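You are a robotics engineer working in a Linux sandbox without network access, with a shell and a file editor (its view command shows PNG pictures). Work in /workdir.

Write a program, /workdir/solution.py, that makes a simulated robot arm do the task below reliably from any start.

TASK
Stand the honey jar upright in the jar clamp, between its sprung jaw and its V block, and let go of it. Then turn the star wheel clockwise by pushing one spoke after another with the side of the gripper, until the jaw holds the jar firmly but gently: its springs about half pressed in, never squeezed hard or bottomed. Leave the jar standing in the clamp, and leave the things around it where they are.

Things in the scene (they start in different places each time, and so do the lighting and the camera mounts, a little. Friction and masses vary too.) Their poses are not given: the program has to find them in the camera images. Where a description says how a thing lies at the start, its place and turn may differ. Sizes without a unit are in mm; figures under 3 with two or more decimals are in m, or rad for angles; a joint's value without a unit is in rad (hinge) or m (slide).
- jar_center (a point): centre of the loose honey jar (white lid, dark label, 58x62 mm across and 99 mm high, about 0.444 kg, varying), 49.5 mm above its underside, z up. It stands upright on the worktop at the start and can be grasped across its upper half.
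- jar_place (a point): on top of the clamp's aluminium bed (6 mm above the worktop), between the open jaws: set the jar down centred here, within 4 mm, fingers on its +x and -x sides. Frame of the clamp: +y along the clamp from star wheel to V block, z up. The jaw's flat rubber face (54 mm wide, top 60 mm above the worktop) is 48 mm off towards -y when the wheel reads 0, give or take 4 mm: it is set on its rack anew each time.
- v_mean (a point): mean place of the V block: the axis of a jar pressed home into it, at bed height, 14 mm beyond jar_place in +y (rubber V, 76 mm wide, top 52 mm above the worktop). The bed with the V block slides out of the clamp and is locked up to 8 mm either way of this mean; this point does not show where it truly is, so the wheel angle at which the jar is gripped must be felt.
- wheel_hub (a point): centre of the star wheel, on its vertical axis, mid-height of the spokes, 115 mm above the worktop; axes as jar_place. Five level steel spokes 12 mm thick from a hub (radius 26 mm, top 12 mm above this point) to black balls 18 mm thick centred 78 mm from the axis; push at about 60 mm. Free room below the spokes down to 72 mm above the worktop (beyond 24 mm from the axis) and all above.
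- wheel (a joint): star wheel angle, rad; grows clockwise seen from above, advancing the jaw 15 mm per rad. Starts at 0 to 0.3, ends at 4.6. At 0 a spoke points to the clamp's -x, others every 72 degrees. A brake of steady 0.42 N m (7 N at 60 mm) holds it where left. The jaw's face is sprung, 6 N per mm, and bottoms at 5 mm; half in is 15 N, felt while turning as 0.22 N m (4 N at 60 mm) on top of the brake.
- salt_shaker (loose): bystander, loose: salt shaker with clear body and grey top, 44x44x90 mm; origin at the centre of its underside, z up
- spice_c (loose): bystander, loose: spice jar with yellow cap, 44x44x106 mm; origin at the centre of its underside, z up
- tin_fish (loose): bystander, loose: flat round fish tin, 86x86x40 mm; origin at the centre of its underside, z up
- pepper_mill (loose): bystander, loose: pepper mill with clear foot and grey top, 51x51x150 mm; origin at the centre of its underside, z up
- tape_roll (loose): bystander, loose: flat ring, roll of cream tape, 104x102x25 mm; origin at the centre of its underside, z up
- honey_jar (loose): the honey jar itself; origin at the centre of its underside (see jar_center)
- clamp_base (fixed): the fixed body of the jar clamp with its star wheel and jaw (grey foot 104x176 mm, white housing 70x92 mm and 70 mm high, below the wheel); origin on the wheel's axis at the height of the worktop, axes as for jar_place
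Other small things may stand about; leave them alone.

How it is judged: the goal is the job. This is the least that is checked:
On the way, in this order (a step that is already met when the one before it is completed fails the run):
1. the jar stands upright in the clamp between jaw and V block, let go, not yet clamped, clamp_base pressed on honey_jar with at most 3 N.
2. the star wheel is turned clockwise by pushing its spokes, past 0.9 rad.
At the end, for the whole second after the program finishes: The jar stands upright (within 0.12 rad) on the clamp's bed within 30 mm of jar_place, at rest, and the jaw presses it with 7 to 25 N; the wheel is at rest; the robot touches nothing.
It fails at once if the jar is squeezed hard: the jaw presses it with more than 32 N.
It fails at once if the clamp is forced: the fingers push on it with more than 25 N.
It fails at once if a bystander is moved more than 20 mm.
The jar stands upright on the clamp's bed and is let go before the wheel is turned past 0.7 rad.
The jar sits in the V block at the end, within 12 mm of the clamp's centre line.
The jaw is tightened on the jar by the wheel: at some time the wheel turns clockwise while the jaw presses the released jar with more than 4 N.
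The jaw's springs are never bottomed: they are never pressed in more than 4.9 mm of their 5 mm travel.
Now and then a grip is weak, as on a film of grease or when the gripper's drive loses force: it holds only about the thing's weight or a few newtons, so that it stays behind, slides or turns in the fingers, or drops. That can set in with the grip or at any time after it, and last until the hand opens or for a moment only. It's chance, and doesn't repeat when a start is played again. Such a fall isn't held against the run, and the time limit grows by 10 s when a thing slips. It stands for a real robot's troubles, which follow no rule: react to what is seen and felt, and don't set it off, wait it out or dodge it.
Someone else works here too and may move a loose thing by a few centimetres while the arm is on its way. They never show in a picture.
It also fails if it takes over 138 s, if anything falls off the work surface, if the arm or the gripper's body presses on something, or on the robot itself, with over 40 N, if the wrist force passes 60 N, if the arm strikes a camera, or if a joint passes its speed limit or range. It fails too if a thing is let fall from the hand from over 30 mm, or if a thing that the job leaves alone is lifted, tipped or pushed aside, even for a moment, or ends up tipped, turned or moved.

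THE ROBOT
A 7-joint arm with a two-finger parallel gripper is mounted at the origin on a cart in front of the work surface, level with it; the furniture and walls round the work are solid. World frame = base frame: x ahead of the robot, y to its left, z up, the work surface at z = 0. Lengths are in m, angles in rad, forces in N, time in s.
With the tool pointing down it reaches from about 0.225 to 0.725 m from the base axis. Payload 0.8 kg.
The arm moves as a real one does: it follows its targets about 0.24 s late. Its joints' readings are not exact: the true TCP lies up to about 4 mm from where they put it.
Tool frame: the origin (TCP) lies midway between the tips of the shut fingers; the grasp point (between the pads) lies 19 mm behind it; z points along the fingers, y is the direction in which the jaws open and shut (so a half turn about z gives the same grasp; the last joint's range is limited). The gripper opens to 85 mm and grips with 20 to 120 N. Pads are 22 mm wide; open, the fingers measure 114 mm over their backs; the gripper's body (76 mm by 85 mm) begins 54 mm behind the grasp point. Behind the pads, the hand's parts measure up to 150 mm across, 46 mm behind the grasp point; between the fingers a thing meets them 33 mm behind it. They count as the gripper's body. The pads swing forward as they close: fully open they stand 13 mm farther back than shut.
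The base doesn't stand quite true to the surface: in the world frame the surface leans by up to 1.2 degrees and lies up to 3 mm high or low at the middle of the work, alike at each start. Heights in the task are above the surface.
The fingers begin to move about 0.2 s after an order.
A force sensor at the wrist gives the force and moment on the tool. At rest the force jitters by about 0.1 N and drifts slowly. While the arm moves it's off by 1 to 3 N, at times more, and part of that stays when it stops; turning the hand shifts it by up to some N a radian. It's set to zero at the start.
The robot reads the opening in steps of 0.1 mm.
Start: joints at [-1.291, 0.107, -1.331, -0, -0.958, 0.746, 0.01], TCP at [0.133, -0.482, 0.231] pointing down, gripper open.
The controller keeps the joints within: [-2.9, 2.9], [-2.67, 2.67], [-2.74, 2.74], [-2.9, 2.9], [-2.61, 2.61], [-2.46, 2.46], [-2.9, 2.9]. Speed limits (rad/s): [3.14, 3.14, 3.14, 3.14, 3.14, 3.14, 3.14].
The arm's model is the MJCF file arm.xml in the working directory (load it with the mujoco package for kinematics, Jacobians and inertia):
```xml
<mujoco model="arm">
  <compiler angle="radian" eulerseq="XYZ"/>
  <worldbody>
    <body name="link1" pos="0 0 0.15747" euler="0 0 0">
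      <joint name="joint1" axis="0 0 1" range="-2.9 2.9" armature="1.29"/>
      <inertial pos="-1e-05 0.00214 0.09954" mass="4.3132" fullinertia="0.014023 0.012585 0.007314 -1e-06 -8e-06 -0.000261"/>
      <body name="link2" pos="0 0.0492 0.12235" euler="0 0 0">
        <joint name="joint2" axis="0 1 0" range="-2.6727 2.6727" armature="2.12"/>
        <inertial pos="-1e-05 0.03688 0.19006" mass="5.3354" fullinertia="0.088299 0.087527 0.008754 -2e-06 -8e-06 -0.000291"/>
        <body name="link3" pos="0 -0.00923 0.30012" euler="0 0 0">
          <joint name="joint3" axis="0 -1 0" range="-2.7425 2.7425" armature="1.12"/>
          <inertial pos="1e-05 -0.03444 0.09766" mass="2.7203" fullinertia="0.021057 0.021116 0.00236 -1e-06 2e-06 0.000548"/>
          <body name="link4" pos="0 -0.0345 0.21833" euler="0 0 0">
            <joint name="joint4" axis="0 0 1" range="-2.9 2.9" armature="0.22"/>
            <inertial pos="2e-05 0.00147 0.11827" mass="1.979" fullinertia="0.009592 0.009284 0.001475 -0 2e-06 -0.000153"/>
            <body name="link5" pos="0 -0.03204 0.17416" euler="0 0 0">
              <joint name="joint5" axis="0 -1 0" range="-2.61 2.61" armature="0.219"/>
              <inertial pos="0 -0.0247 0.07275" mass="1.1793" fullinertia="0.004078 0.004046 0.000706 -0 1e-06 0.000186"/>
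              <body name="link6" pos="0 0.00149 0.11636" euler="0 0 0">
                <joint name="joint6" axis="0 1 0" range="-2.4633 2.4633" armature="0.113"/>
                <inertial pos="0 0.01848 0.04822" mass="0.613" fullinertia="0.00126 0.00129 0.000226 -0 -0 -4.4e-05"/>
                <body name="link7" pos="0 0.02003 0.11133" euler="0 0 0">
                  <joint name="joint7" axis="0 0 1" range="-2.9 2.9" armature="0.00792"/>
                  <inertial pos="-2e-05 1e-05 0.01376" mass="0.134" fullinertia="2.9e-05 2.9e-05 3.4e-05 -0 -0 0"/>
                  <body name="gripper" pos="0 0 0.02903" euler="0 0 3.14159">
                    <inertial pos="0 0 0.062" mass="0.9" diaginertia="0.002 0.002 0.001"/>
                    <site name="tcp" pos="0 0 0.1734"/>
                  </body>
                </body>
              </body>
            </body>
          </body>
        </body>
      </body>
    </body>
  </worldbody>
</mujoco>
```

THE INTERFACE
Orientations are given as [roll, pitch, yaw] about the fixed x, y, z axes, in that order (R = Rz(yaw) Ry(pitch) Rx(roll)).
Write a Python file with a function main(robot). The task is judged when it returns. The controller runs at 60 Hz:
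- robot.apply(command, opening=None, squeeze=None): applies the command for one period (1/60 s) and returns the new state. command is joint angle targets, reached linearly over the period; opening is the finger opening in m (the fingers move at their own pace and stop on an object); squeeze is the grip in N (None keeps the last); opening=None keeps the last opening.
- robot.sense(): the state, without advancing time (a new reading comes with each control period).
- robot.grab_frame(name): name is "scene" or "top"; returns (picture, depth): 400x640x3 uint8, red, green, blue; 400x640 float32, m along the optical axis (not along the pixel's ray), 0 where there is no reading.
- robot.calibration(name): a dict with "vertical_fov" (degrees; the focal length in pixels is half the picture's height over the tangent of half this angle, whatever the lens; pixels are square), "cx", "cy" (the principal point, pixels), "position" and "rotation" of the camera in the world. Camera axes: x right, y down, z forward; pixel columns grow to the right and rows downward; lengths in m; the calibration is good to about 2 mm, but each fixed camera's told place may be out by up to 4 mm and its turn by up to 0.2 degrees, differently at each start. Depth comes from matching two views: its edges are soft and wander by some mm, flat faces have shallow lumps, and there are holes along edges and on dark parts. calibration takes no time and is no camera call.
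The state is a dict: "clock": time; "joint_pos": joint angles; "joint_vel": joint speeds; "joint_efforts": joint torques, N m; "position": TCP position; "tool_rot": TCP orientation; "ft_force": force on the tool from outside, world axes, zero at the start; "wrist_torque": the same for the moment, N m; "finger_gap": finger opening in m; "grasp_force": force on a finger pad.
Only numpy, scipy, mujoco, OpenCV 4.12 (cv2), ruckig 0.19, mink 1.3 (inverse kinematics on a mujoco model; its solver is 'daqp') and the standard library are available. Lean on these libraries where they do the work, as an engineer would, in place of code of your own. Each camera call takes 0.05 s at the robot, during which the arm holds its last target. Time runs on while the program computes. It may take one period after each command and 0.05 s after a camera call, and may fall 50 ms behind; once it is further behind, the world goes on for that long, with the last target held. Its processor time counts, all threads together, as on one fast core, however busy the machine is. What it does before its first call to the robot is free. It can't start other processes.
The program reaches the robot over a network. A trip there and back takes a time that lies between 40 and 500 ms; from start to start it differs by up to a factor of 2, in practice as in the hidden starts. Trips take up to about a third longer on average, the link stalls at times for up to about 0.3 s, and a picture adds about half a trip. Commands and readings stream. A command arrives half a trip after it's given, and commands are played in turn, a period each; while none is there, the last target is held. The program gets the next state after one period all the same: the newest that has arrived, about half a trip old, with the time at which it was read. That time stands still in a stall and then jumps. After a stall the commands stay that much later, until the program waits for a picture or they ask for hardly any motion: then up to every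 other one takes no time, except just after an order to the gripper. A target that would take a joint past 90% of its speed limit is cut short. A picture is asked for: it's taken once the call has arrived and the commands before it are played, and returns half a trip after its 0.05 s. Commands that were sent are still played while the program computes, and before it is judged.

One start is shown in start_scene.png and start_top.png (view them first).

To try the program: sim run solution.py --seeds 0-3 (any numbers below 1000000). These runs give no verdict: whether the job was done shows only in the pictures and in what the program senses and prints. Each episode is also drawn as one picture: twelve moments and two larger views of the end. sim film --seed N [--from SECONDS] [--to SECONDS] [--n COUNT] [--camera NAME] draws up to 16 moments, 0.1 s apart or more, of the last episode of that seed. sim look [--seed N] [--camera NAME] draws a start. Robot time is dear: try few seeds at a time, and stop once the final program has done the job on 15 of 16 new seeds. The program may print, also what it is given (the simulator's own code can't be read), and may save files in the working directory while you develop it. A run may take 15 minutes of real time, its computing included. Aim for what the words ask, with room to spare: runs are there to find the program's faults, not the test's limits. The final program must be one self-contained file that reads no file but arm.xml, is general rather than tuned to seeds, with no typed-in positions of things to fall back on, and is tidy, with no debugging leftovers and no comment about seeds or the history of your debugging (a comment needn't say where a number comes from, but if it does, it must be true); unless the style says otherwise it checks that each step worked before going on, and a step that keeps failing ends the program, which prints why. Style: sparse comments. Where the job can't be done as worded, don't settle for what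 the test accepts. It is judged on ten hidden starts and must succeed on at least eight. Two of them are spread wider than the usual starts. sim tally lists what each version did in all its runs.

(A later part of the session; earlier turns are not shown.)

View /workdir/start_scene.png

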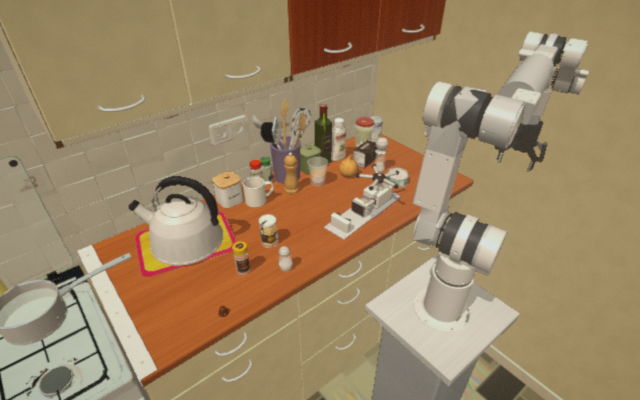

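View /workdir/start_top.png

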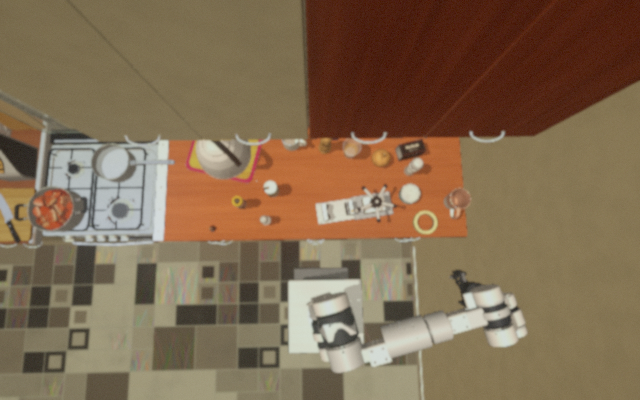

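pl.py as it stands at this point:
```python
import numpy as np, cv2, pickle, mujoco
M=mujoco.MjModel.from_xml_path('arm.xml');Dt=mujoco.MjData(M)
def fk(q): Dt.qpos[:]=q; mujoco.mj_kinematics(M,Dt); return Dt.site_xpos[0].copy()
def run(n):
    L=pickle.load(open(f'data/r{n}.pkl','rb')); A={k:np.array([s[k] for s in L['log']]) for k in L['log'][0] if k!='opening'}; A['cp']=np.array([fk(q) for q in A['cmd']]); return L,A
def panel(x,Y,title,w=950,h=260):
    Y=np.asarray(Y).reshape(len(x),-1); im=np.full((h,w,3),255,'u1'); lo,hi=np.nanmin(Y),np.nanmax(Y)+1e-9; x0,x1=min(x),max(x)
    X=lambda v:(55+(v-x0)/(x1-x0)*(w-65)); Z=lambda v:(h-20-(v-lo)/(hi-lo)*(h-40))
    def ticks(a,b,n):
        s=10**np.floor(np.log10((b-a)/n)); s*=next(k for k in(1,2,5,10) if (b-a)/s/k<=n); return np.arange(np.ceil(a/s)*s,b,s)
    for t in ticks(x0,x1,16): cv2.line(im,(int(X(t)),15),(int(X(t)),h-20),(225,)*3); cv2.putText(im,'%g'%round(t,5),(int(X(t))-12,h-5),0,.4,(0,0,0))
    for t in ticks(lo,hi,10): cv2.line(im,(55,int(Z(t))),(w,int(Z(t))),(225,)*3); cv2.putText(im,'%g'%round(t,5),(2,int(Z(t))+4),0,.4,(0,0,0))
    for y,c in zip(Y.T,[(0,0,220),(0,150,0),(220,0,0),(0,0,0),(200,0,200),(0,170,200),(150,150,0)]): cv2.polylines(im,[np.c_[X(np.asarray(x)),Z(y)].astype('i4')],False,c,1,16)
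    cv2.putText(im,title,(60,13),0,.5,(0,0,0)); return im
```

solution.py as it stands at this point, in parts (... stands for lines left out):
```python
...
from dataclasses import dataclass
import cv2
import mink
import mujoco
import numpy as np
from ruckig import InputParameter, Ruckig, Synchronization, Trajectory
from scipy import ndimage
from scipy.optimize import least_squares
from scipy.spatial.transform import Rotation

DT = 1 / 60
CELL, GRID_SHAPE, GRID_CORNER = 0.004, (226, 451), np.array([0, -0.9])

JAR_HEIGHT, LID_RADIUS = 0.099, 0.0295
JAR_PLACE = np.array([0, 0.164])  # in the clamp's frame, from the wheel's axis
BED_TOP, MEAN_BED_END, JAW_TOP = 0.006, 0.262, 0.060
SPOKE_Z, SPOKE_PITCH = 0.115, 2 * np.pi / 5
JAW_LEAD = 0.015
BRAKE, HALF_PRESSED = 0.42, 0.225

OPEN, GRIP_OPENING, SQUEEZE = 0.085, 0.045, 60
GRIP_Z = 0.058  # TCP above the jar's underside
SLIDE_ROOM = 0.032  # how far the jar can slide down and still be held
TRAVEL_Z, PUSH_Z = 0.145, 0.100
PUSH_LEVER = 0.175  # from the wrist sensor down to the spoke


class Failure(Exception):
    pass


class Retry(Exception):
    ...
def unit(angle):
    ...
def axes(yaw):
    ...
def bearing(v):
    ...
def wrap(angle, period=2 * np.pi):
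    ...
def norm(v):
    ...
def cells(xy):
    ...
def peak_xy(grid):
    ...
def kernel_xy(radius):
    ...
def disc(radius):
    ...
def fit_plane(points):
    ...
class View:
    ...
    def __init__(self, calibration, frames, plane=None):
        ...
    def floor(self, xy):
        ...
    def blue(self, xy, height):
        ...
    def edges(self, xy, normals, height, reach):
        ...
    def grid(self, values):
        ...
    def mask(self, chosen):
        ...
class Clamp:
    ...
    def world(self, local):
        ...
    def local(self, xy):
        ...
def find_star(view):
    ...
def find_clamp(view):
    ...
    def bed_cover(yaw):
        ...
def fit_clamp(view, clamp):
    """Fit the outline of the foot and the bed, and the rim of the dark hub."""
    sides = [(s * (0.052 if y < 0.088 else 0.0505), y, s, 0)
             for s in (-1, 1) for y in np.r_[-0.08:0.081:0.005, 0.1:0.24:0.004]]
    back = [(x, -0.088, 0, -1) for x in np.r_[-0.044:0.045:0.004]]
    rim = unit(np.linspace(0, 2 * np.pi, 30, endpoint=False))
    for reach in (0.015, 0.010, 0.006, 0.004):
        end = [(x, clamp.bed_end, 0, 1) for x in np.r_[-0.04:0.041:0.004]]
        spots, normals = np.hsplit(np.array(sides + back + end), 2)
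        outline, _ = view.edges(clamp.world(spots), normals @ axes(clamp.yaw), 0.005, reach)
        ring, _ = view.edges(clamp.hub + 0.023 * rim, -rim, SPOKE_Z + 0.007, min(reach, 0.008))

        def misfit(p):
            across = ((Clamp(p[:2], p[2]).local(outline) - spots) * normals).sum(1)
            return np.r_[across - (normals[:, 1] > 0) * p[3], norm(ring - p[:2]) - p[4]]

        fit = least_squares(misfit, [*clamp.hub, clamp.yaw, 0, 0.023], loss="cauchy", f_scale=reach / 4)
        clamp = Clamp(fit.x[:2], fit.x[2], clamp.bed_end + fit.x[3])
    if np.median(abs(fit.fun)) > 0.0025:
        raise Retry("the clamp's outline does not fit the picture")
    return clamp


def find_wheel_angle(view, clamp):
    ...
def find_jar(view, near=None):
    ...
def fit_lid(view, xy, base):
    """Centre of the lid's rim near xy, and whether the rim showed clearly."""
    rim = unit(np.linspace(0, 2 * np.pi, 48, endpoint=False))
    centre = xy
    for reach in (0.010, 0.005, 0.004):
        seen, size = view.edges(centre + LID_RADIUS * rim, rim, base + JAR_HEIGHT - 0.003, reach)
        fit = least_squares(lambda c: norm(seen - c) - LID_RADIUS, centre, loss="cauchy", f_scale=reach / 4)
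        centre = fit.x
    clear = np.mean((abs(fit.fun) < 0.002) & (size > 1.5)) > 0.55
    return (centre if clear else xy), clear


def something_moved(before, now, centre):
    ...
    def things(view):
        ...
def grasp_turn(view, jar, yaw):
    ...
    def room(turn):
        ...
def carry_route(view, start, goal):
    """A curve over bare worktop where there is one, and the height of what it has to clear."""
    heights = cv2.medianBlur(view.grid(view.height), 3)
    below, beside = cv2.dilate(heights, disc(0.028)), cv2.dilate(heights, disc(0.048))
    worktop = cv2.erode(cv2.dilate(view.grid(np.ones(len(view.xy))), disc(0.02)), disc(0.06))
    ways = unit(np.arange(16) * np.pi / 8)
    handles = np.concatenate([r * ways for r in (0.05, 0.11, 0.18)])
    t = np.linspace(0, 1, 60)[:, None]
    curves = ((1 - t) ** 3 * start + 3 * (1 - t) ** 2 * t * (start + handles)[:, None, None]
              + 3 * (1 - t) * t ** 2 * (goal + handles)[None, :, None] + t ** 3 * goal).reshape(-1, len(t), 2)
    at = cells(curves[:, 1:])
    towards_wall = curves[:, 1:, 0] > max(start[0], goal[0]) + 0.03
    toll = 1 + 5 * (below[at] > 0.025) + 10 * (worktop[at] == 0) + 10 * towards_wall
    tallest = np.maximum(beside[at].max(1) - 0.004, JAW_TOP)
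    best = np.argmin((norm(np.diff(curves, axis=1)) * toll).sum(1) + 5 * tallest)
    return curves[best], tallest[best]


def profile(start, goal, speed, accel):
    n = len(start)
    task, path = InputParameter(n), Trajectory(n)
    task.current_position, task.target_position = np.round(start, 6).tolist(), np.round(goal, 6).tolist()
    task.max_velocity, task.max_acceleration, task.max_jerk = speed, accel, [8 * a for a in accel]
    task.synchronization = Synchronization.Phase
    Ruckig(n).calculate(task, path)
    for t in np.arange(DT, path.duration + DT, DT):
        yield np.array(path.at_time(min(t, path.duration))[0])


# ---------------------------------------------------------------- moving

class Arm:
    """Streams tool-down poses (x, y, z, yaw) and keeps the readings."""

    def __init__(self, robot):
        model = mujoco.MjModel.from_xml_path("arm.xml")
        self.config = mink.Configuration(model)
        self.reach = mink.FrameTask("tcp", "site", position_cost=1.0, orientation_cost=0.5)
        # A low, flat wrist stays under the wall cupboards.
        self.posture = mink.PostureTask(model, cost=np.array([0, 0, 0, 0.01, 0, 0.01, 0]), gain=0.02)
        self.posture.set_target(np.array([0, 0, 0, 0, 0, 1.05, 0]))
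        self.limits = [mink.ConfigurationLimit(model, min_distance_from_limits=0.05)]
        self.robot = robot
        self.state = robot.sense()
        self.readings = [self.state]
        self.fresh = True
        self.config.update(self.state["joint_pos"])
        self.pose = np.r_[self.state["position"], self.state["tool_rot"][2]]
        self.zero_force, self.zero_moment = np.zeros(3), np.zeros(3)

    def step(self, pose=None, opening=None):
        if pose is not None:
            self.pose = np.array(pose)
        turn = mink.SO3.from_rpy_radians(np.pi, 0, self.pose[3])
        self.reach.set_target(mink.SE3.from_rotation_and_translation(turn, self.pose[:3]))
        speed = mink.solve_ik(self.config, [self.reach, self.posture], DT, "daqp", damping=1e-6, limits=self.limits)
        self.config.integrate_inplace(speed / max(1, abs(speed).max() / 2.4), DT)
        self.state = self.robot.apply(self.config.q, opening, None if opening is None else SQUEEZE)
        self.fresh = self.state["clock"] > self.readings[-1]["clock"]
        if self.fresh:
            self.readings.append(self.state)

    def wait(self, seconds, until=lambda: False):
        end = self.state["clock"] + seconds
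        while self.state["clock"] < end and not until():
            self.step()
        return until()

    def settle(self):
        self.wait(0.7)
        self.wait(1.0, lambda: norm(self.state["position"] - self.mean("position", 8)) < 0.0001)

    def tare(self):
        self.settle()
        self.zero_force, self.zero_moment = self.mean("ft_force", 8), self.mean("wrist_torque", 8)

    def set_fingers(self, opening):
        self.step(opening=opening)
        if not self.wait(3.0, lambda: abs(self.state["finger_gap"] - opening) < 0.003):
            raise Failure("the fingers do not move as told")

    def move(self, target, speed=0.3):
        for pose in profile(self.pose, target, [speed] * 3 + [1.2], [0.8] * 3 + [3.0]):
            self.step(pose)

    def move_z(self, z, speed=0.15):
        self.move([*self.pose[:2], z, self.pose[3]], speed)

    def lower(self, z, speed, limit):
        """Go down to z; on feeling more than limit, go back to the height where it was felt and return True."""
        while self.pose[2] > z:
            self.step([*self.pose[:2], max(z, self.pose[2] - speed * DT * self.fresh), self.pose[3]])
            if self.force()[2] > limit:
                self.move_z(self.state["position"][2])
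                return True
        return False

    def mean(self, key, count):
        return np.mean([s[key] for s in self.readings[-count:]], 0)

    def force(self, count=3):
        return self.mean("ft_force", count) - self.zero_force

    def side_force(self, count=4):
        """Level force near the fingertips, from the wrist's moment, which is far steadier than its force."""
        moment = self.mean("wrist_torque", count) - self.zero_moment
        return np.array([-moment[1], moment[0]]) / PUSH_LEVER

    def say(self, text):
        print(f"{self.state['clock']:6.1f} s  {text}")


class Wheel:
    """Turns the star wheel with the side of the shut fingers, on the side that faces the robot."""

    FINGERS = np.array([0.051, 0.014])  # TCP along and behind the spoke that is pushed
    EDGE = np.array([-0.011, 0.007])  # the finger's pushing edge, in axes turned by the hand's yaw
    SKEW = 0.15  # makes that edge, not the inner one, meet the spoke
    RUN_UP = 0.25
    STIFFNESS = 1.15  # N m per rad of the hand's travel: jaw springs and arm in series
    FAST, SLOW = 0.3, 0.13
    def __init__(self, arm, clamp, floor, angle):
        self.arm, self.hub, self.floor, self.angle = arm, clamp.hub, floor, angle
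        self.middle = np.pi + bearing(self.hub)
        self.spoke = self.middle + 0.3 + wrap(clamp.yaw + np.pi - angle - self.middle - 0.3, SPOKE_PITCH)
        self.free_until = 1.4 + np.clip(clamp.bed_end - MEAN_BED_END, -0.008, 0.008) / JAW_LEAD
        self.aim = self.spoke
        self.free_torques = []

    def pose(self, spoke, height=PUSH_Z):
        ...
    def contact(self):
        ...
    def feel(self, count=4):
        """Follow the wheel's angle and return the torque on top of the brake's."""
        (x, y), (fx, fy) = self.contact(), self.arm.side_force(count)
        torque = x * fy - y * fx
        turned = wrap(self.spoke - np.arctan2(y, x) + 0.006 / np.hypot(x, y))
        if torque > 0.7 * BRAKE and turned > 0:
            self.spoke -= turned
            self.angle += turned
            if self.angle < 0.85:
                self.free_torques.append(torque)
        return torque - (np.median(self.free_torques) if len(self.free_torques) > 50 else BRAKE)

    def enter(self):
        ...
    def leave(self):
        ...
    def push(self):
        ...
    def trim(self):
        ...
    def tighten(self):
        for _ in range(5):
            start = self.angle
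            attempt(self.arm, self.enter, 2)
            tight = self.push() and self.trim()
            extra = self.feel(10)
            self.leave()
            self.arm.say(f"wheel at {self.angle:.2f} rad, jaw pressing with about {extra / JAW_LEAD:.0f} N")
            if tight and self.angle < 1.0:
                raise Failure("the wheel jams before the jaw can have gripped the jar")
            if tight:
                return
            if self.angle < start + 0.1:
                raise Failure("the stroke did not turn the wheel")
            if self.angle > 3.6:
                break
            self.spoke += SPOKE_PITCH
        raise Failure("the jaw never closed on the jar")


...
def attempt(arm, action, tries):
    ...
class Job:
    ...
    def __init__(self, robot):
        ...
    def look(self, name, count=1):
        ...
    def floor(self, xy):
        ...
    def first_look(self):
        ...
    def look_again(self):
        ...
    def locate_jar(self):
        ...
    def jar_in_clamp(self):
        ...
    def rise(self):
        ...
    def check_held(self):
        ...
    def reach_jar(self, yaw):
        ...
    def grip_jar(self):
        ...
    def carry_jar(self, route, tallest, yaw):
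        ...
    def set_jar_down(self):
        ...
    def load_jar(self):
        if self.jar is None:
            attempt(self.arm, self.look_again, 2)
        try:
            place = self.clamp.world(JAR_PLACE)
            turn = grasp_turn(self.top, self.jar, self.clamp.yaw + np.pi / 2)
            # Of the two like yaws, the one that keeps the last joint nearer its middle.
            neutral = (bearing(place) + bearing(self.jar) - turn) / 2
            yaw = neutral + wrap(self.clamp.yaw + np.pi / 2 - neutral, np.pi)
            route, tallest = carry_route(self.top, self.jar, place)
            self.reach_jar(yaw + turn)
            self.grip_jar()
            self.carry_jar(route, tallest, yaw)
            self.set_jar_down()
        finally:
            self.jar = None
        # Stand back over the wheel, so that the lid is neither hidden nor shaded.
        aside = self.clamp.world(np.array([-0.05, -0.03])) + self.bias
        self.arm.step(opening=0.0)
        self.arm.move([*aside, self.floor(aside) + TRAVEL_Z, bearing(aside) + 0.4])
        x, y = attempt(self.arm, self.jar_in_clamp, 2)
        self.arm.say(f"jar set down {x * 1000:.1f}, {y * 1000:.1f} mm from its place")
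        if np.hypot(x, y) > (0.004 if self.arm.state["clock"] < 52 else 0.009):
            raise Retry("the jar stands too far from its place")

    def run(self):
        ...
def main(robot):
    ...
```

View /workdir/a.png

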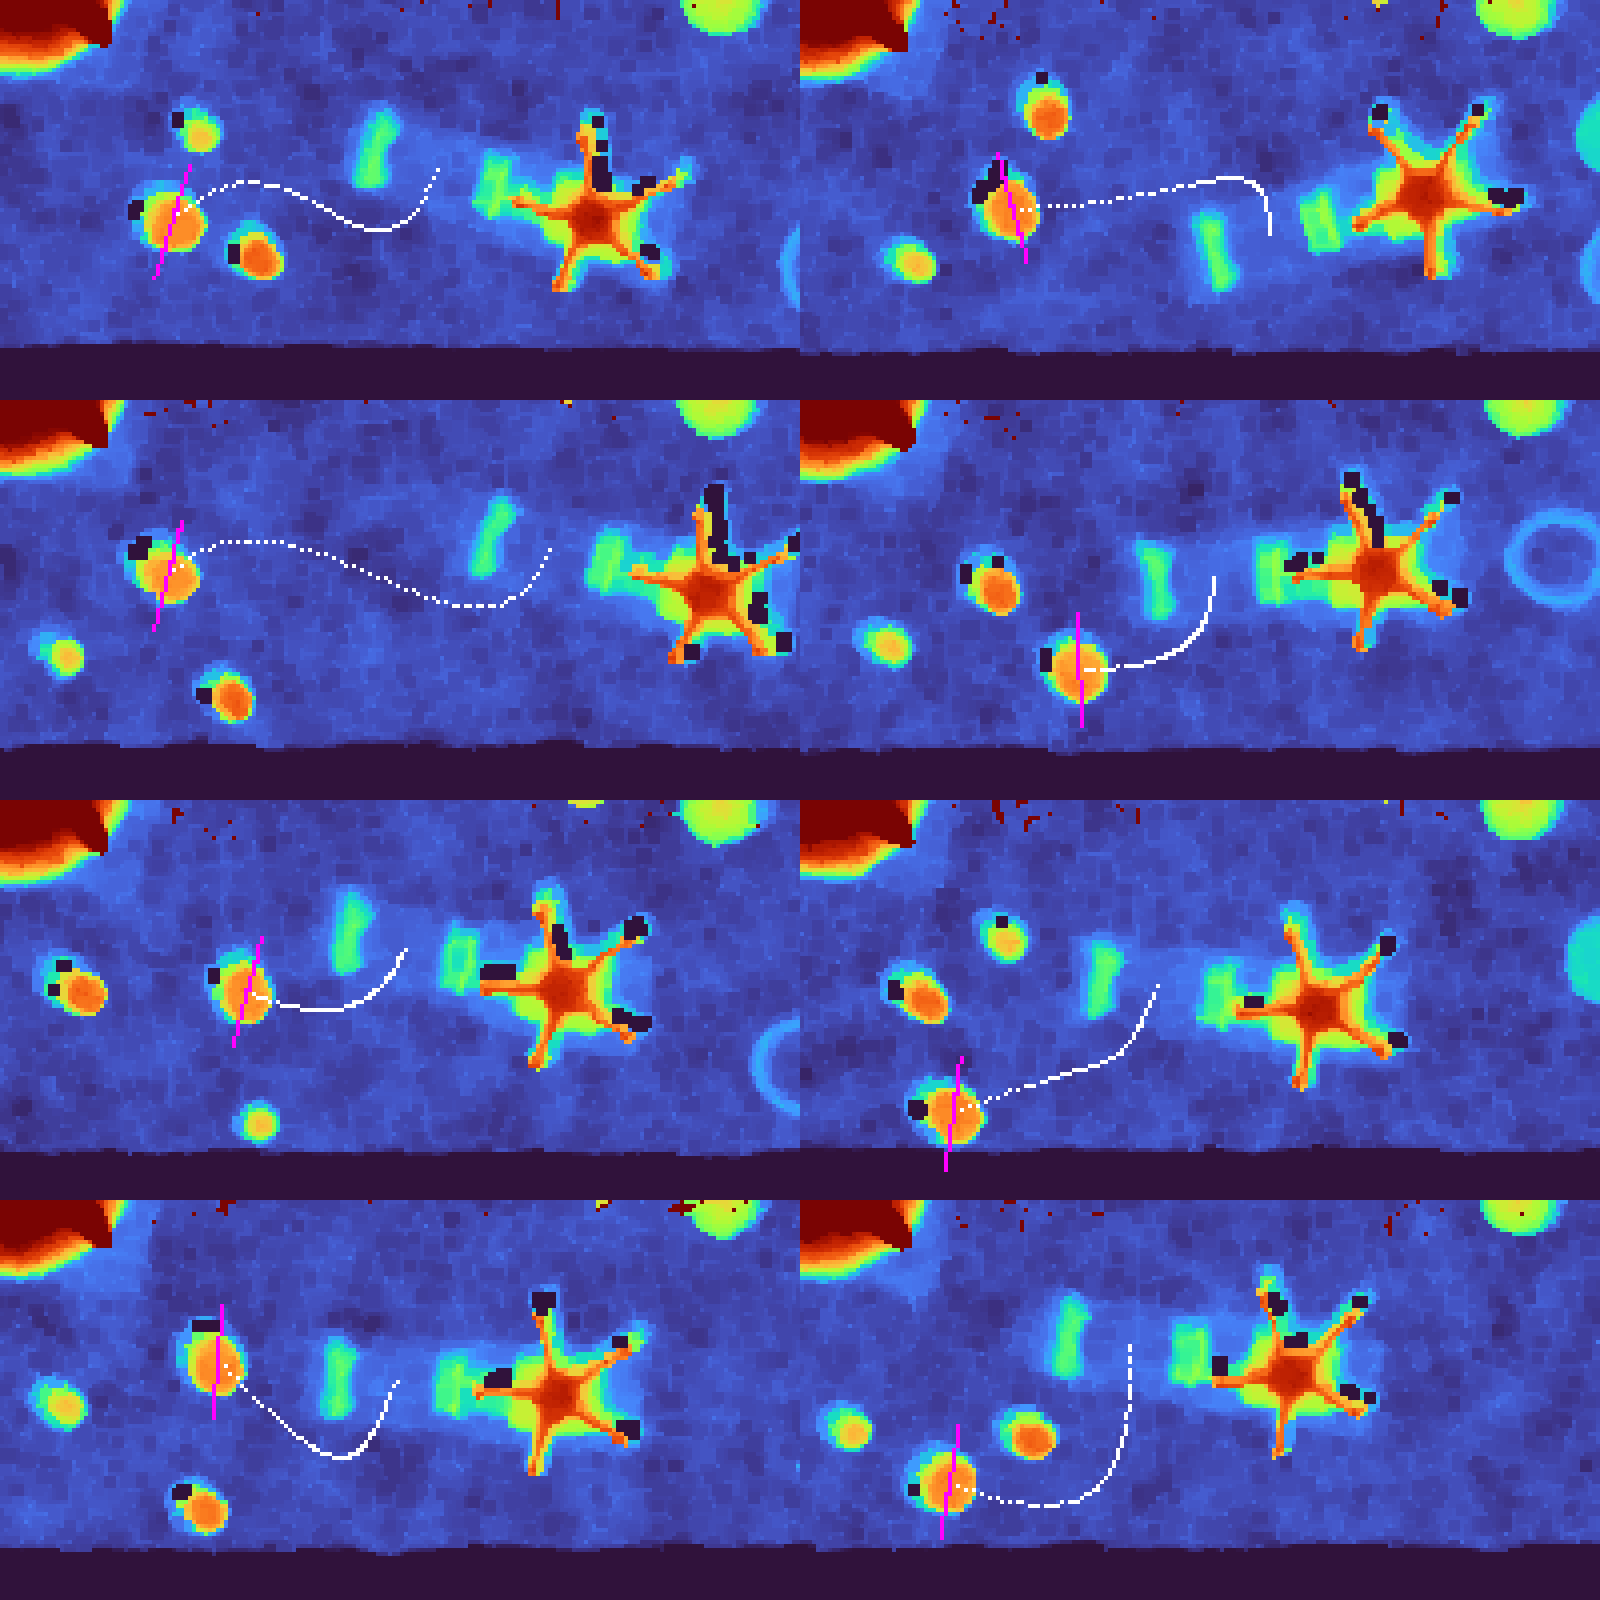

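```bash
cd /workdir; python - <<'E'
s=open('solution.py').read()
s=s.replace("cv2.medianBlur(view.grid(view.height), 3)","cv2.medianBlur(view.grid(view.height * (norm(view.xy - start) > 0.043)), 3)")
s=s.replace("PUSH_LEVER = 0.175","PUSH_LEVER = 0.18").replace("[0.051, 0.014]","[0.050, 0.015]").replace("[-0.011, 0.007]","[-0.011, 0.011]")
s=s.replace("np.r_[-0.044:0.045:0.004]","np.r_[-0.044:0.045:0.008]").replace("2 * np.pi, 30,","2 * np.pi, 48,")
open('solution.py','w').write(s)
E
cat > go.sh <<'E'
cat solution.py p_log.py > exp.py; sim run exp.py --seeds $1
E
time sh go.sh 0-3
```

```text
seed 0: ran (71.4 s, 0.29 s of it while the program computed)
  peaks (forces smoothed over 0.04 s; joint_speed as a share of its limit): {'wrist_N': 12.14, 'joint_speed': 0.42}
  printed:
      29.3 s  jar set down -0.1, 1.0 mm from its place
      38.0 s  wheel at 0.65 rad, jaw pressing with about -3 N
      50.7 s  wheel at 1.89 rad, jaw pressing with about -7 N
      69.2 s  wheel at 2.81 rad, jaw pressing with about 15 N
      69.8 s  done: jar clamped -3.7, 22.6 mm from its place
    data/r4899.pkl
seed 1: ran (57.83 s, 0.27 s of it while the program computed)
  peaks (forces smoothed over 0.04 s; joint_speed as a share of its limit): {'wrist_N': 13.36, 'joint_speed': 0.5}
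  printed:
      28.1 s  jar set down -0.9, -2.6 mm from its place
      39.4 s  wheel at 1.27 rad, jaw pressing with about -2 N
      55.5 s  wheel at 2.10 rad, jaw pressing with about 14 N
      56.2 s  done: jar clamped -1.2, 11.4 mm from its place
    data/r7532.pkl
seed 2: ran (104.51 s, 0.38 s of it while the program computed)
  peaks (forces smoothed over 0.04 s; joint_speed as a share of its limit): {'wrist_N': 12.08, 'joint_speed': 0.41}; upsets: ['honey_jar was moved 19 mm at 5.1 s']
  printed:
       7.3 s  the jar or a thing near it has been moved
      39.0 s  jar set down 2.1, 4.1 mm from its place
      39.0 s  the jar stands too far from its place
      66.0 s  jar set down 1.1, -0.5 mm from its place
      75.4 s  wheel at 0.88 rad, jaw pressing with about -0 N
      90.6 s  wheel at 2.14 rad, jaw pressing with about 0 N
     102.1 s  wheel at 2.35 rad, jaw pressing with about 14 N
     102.8 s  done: jar clamped -2.2, 21.4 mm from its place
    data/r1449.pkl
seed 3: ran (75.71 s, 0.34 s of it while the program computed)
  peaks (forces smoothed over 0.04 s; joint_speed as a share of its limit): {'wrist_N': 11.37, 'joint_speed': 0.41}; upsets: ['honey_jar was moved 25 mm at 4.0 s']
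  printed:
       6.6 s  the jar or a thing near it has been moved
      35.1 s  jar set down -0.0, 2.0 mm from its place
      44.1 s  wheel at 0.92 rad, jaw pressing with about -1 N
      60.9 s  wheel at 2.16 rad, jaw pressing with about -0 N
      73.6 s  wheel at 2.55 rad, jaw pressing with about 15 N
      74.1 s  done: jar clamped -0.5, 15.0 mm from its place
    data/r6499.pkl
seed 0 drawn, picture: /workdir/pics/film_14_0.png
seed 1 drawn, picture: /workdir/pics/film_14_1.png
seed 2 drawn, picture: /workdir/pics/film_14_2.png
seed 3 drawn, picture: /workdir/pics/film_14_3.png
4 run

real	3m55.079s
user	0m0.045s
sys	0m0.007s
```

```bash
cd /workdir; cat > t6.py <<'E'
from pl import *
import sys
rows=[]
for n in sys.argv[1:]:
    L,A=run(n); t=A['clock']; m=(A['finger_gap']<.003)&(A['position'][:,2]<.11); i=np.argmax(m); m=t>t[i]
    Mo=A['wrist_torque']-A['wrist_torque'][i+10]; F=A['ft_force']-A['ft_force'][i+20:i+40].mean(0)
    rows.append(np.hstack([panel(t[m],np.c_[np.linalg.norm(Mo[:,:2],axis=1)/.18,2*A['grasp_force'],F[:,2]][m],n+' |F|, pad x2, Fz',h=330),
      panel(t[~m],np.c_[A['grasp_force']/10,A['finger_gap']*100,A['ft_force'][:,2],A['position'][:,2]*50][~m],'grip/10 gap Fz z',h=330)]))
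cv2.imwrite('a.png',np.vstack(rows))
E
python t6.py 4899 7532 1449 6499
```

View /workdir/a.png

View /workdir/pics/film_14_0.png

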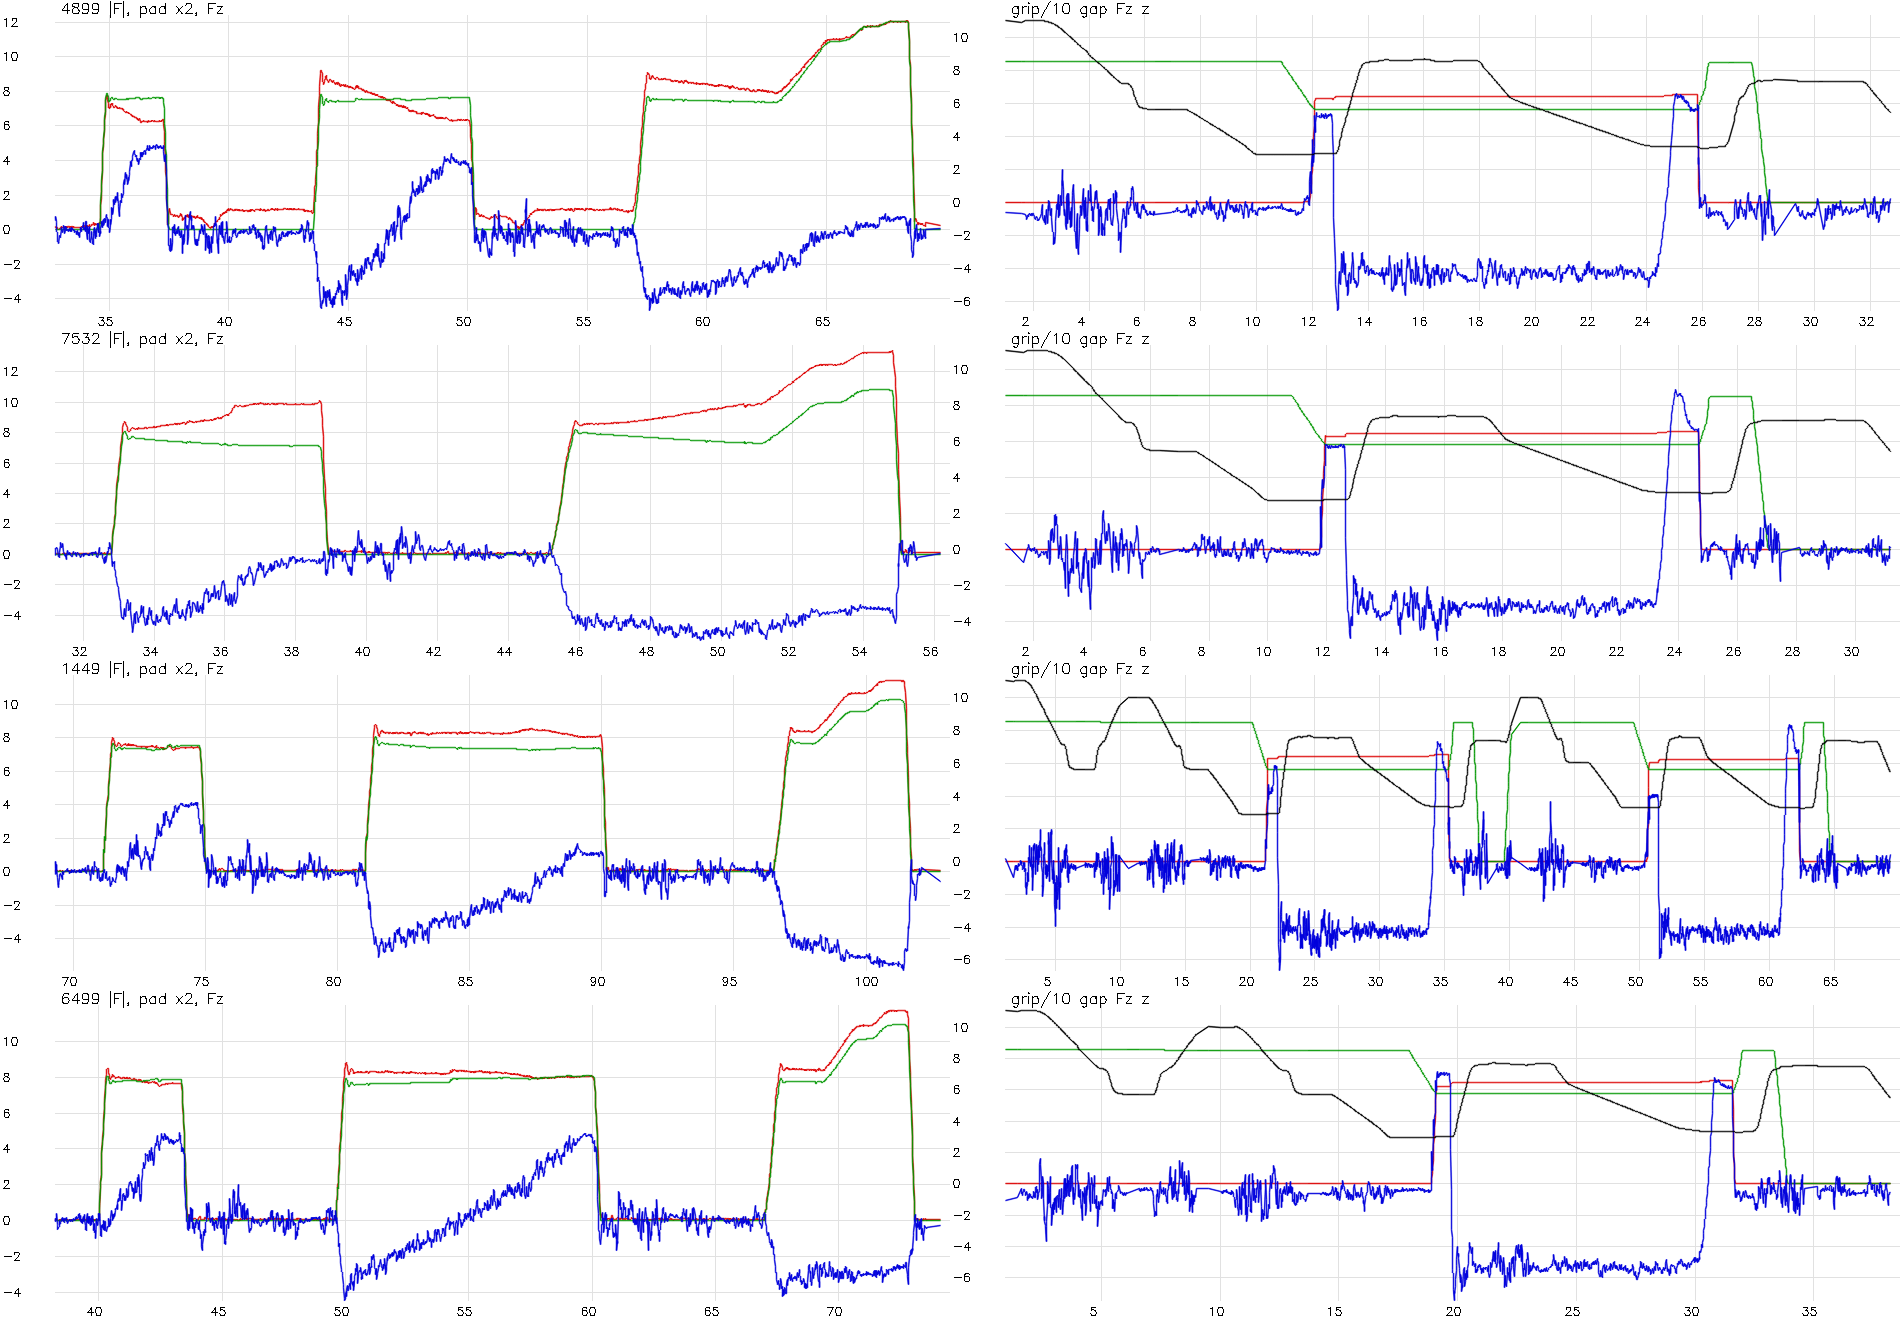

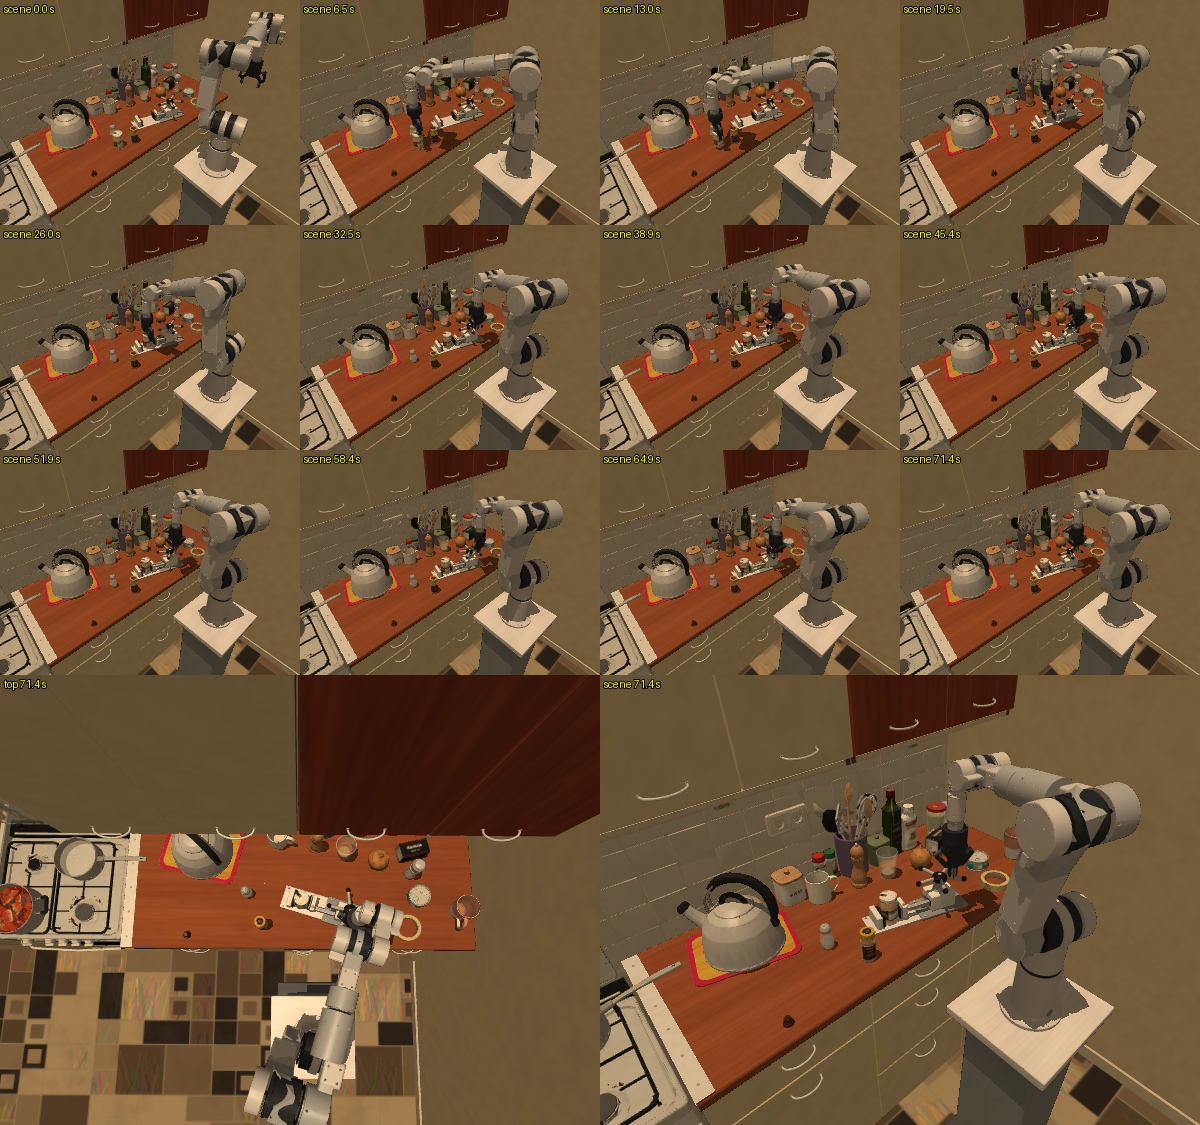

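```bash
cd /workdir; python - <<'E'
s=open('solution.py').read()
def rep(a,b):
    global s
    assert a in s,a
    s=s.replace(a,b)
rep("""        self.free_torques = []
""","""        self.stroke_start = angle
        self.brake = self.brake_at_start = BRAKE
""")
rep("""            if self.angle < 0.85:
                self.free_torques.append(torque)
        return torque - (np.median(self.free_torques) if len(self.free_torques) > 50 else BRAKE)
""","""            limit = turned * (1.0 if self.angle < 0.8 else self.DRIFT)
            self.brake += np.clip(torque - self.brake, -limit, limit)
            if self.angle < self.stroke_start + 0.2:
                self.brake_at_start = self.brake
        return torque - self.brake
""")
rep("""    FAST, SLOW =""","""    DRIFT = 0.13  # N m per rad put down to the sensor; the springs add ten times that
    FAST, SLOW =""")
rep("""            start = self.angle
""","""            self.stroke_start, self.brake = self.angle, self.brake_at_start
""")
rep("self.angle < start + 0.1","self.angle < self.stroke_start + 0.1")
rep("(0.004 if self.arm.state[\"clock\"] < 52 else 0.009)","(0.0065 if self.arm.state[\"clock\"] < 60 else 0.012)")
rep("[0, 0.164]","[0, 0.165]")
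open('solution.py','w').write(s)
E
cat > chk.py <<'E'
# independent estimate of the final jaw force: pad force rise, and hand travel since the knee
from pl import *
import sys,re
for n in re.findall(r'data/r(\d+)',open(sys.argv[1]).read()):
    L,A=run(n); g=2*A['grasp_force']; m=(A['finger_gap']<.003)&(g>5.5)
    if not m.any(): print(n,'no push'); continue
    idx=np.flatnonzero(m); segs=np.split(idx,np.flatnonzero(np.diff(idx)>60)+1); k=segs[-1]; k=k[:np.argmax(g[k])+1][25:]
    if len(k)<10: print(n,'short'); continue
    P=A['position'][k,:2]; s=-np.linalg.norm(P-P[-1],axis=1); w=s>-.022; s=s[w]; y=g[k][w]
    def fit(c):
        X=np.c_[np.ones(len(s)),np.maximum(s-c,0)]; b=np.linalg.lstsq(X,y,rcond=None)[0]; return ((X@b-y)**2).sum(),c,b
    _,c,b=min((fit(c) for c in np.arange(s.min(),-.001,.0001)),key=lambda r:r[0]); b0=np.median(g[segs[0]])
    print(n,'brake pad %.1f knee %.1f end %.1f | jaw by pad %.1f N, by travel %.1f N'%(b0,b[0],y[-1],(y[-1]-b[0])/b0*28,-c/.052*90))
E
sh go.sh 4-11 | grep -v drawn | tee o.txt; python chk.py o.txt
```

```text
seed 4: ran (66.84 s, 0.4 s of it while the program computed)
  peaks (forces smoothed over 0.04 s; joint_speed as a share of its limit): {'wrist_N': 12.1, 'joint_speed': 0.41}
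  printed:
      28.4 s  jar set down 0.5, 5.0 mm from its place
      37.3 s  wheel at 0.60 rad, jaw pressing with about 0 N
      53.4 s  wheel at 1.84 rad, jaw pressing with about 0 N
      64.5 s  wheel at 2.00 rad, jaw pressing with about 14 N
      65.2 s  done: jar clamped -0.3, 17.8 mm from its place
    data/r5452.pkl
seed 5: ran (69.25 s, 0.39 s of it while the program computed)
  peaks (forces smoothed over 0.04 s; joint_speed as a share of its limit): {'wrist_N': 12.42, 'joint_speed': 0.42}
  printed:
      28.6 s  jar set down 1.1, 1.9 mm from its place
      37.4 s  wheel at 0.65 rad, jaw pressing with about 0 N
      52.8 s  wheel at 1.90 rad, jaw pressing with about 0 N
      67.0 s  wheel at 2.47 rad, jaw pressing with about 14 N
      67.6 s  done: jar clamped 0.9, 16.4 mm from its place
    data/r1959.pkl
seed 6: ran (67.28 s, 0.43 s of it while the program computed)
  peaks (forces smoothed over 0.04 s; joint_speed as a share of its limit): {'wrist_N': 12.55, 'joint_speed': 0.41}
  printed:
      27.9 s  jar set down 1.0, -0.3 mm from its place
      36.6 s  wheel at 0.77 rad, jaw pressing with about 0 N
      51.8 s  wheel at 2.03 rad, jaw pressing with about -0 N
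      65.1 s  wheel at 2.48 rad, jaw pressing with about 14 N
      65.7 s  done: jar clamped 4.1, 15.5 mm from its place
    data/r8625.pkl
seed 7: ran (68.73 s, 0.41 s of it while the program computed)
  peaks (forces smoothed over 0.04 s; joint_speed as a share of its limit): {'wrist_N': 12.01, 'joint_speed': 0.41}
  printed:
      28.5 s  jar set down 2.3, 1.7 mm from its place
      37.1 s  wheel at 0.56 rad, jaw pressing with about 0 N
      49.8 s  wheel at 1.81 rad, jaw pressing with about 0 N
      66.7 s  wheel at 2.62 rad, jaw pressing with about 15 N
      67.1 s  done: jar clamped 4.2, 21.4 mm from its place
    data/r5943.pkl
seed 8: ran (79.09 s, 0.43 s of it while the program computed)
  peaks (forces smoothed over 0.04 s; joint_speed as a share of its limit): {'wrist_N': 12.49, 'joint_speed': 0.42}; upsets: ['honey_jar was moved 16 mm at 5.0 s']
  printed:
       7.1 s  the jar or a thing near it has been moved
      37.6 s  jar set down -0.4, 0.2 mm from its place
      47.6 s  wheel at 1.07 rad, jaw pressing with about 0 N
      66.2 s  wheel at 2.31 rad, jaw pressing with about 4 N
      76.9 s  wheel at 2.43 rad, jaw pressing with about 14 N
      77.5 s  done: jar clamped -1.9, 11.6 mm from its place
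    data/r1601.pkl
seed 9: ran (79.49 s, 0.48 s of it while the program computed)
  peaks (forces smoothed over 0.04 s; joint_speed as a share of its limit): {'wrist_N': 13.1, 'joint_speed': 0.41}; upsets: ['honey_jar was moved 22 mm at 4.9 s']
  printed:
       7.0 s  the jar or a thing near it has been moved
      37.1 s  jar set down -1.0, 3.1 mm from its place
      46.8 s  wheel at 1.13 rad, jaw pressing with about 0 N
      62.2 s  wheel at 2.39 rad, jaw pressing with about 0 N
      77.2 s  wheel at 2.94 rad, jaw pressing with about 14 N
      77.8 s  done: jar clamped 1.1, 23.8 mm from its place
    data/r5503.pkl
seed 10: ran (78.15 s, 0.44 s of it while the program computed)
  peaks (forces smoothed over 0.04 s; joint_speed as a share of its limit): {'wrist_N': 12.16, 'joint_speed': 0.41}
  printed:
      12.3 s  the jar is not in the fingers
      40.3 s  jar set down 2.2, 4.4 mm from its place
      49.1 s  wheel at 0.82 rad, jaw pressing with about 0 N
      66.1 s  wheel at 2.06 rad, jaw pressing with about 5 N
      76.2 s  wheel at 2.11 rad, jaw pressing with about 14 N
      76.6 s  done: jar clamped 2.2, 14.3 mm from its place
    data/r6413.pkl
seed 11: ran (80.31 s, 0.45 s of it while the program computed)
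  peaks (forces smoothed over 0.04 s; joint_speed as a share of its limit): {'wrist_N': 13.23, 'joint_speed': 0.42}
  printed:
       6.9 s  the jar or a thing near it has been moved
      36.4 s  jar set down 1.3, -0.5 mm from its place
      45.3 s  wheel at 0.65 rad, jaw pressing with about 0 N
      58.5 s  wheel at 1.90 rad, jaw pressing with about 0 N
      78.1 s  wheel at 3.16 rad, jaw pressing with about 14 N
      78.7 s  done: jar clamped 3.9, 21.5 mm from its place
    data/r3466.pkl
8 run
5452 brake pad 7.5 knee 7.9 end 11.0 | jaw by pad 11.3 N, by travel 17.9 N
1959 brake pad 7.7 knee 7.8 end 12.0 | jaw by pad 15.3 N, by travel 23.1 N
8625 brake pad 7.8 knee 8.1 end 12.1 | jaw by pad 14.3 N, by travel 20.2 N
5943 brake pad 7.7 knee 7.8 end 12.0 | jaw by pad 15.3 N, by travel 22.9 N
1601 brake pad 7.9 knee 9.3 end 11.3 | jaw by pad 7.2 N, by travel 10.4 N
5503 brake pad 7.4 knee 7.7 end 11.7 | jaw by pad 14.9 N, by travel 21.5 N
6413 brake pad 7.6 knee 9.3 end 10.8 | jaw by pad 5.5 N, by travel 7.8 N
3466 brake pad 7.7 knee 7.5 end 11.8 | jaw by pad 15.3 N, by travel 21.1 N
```

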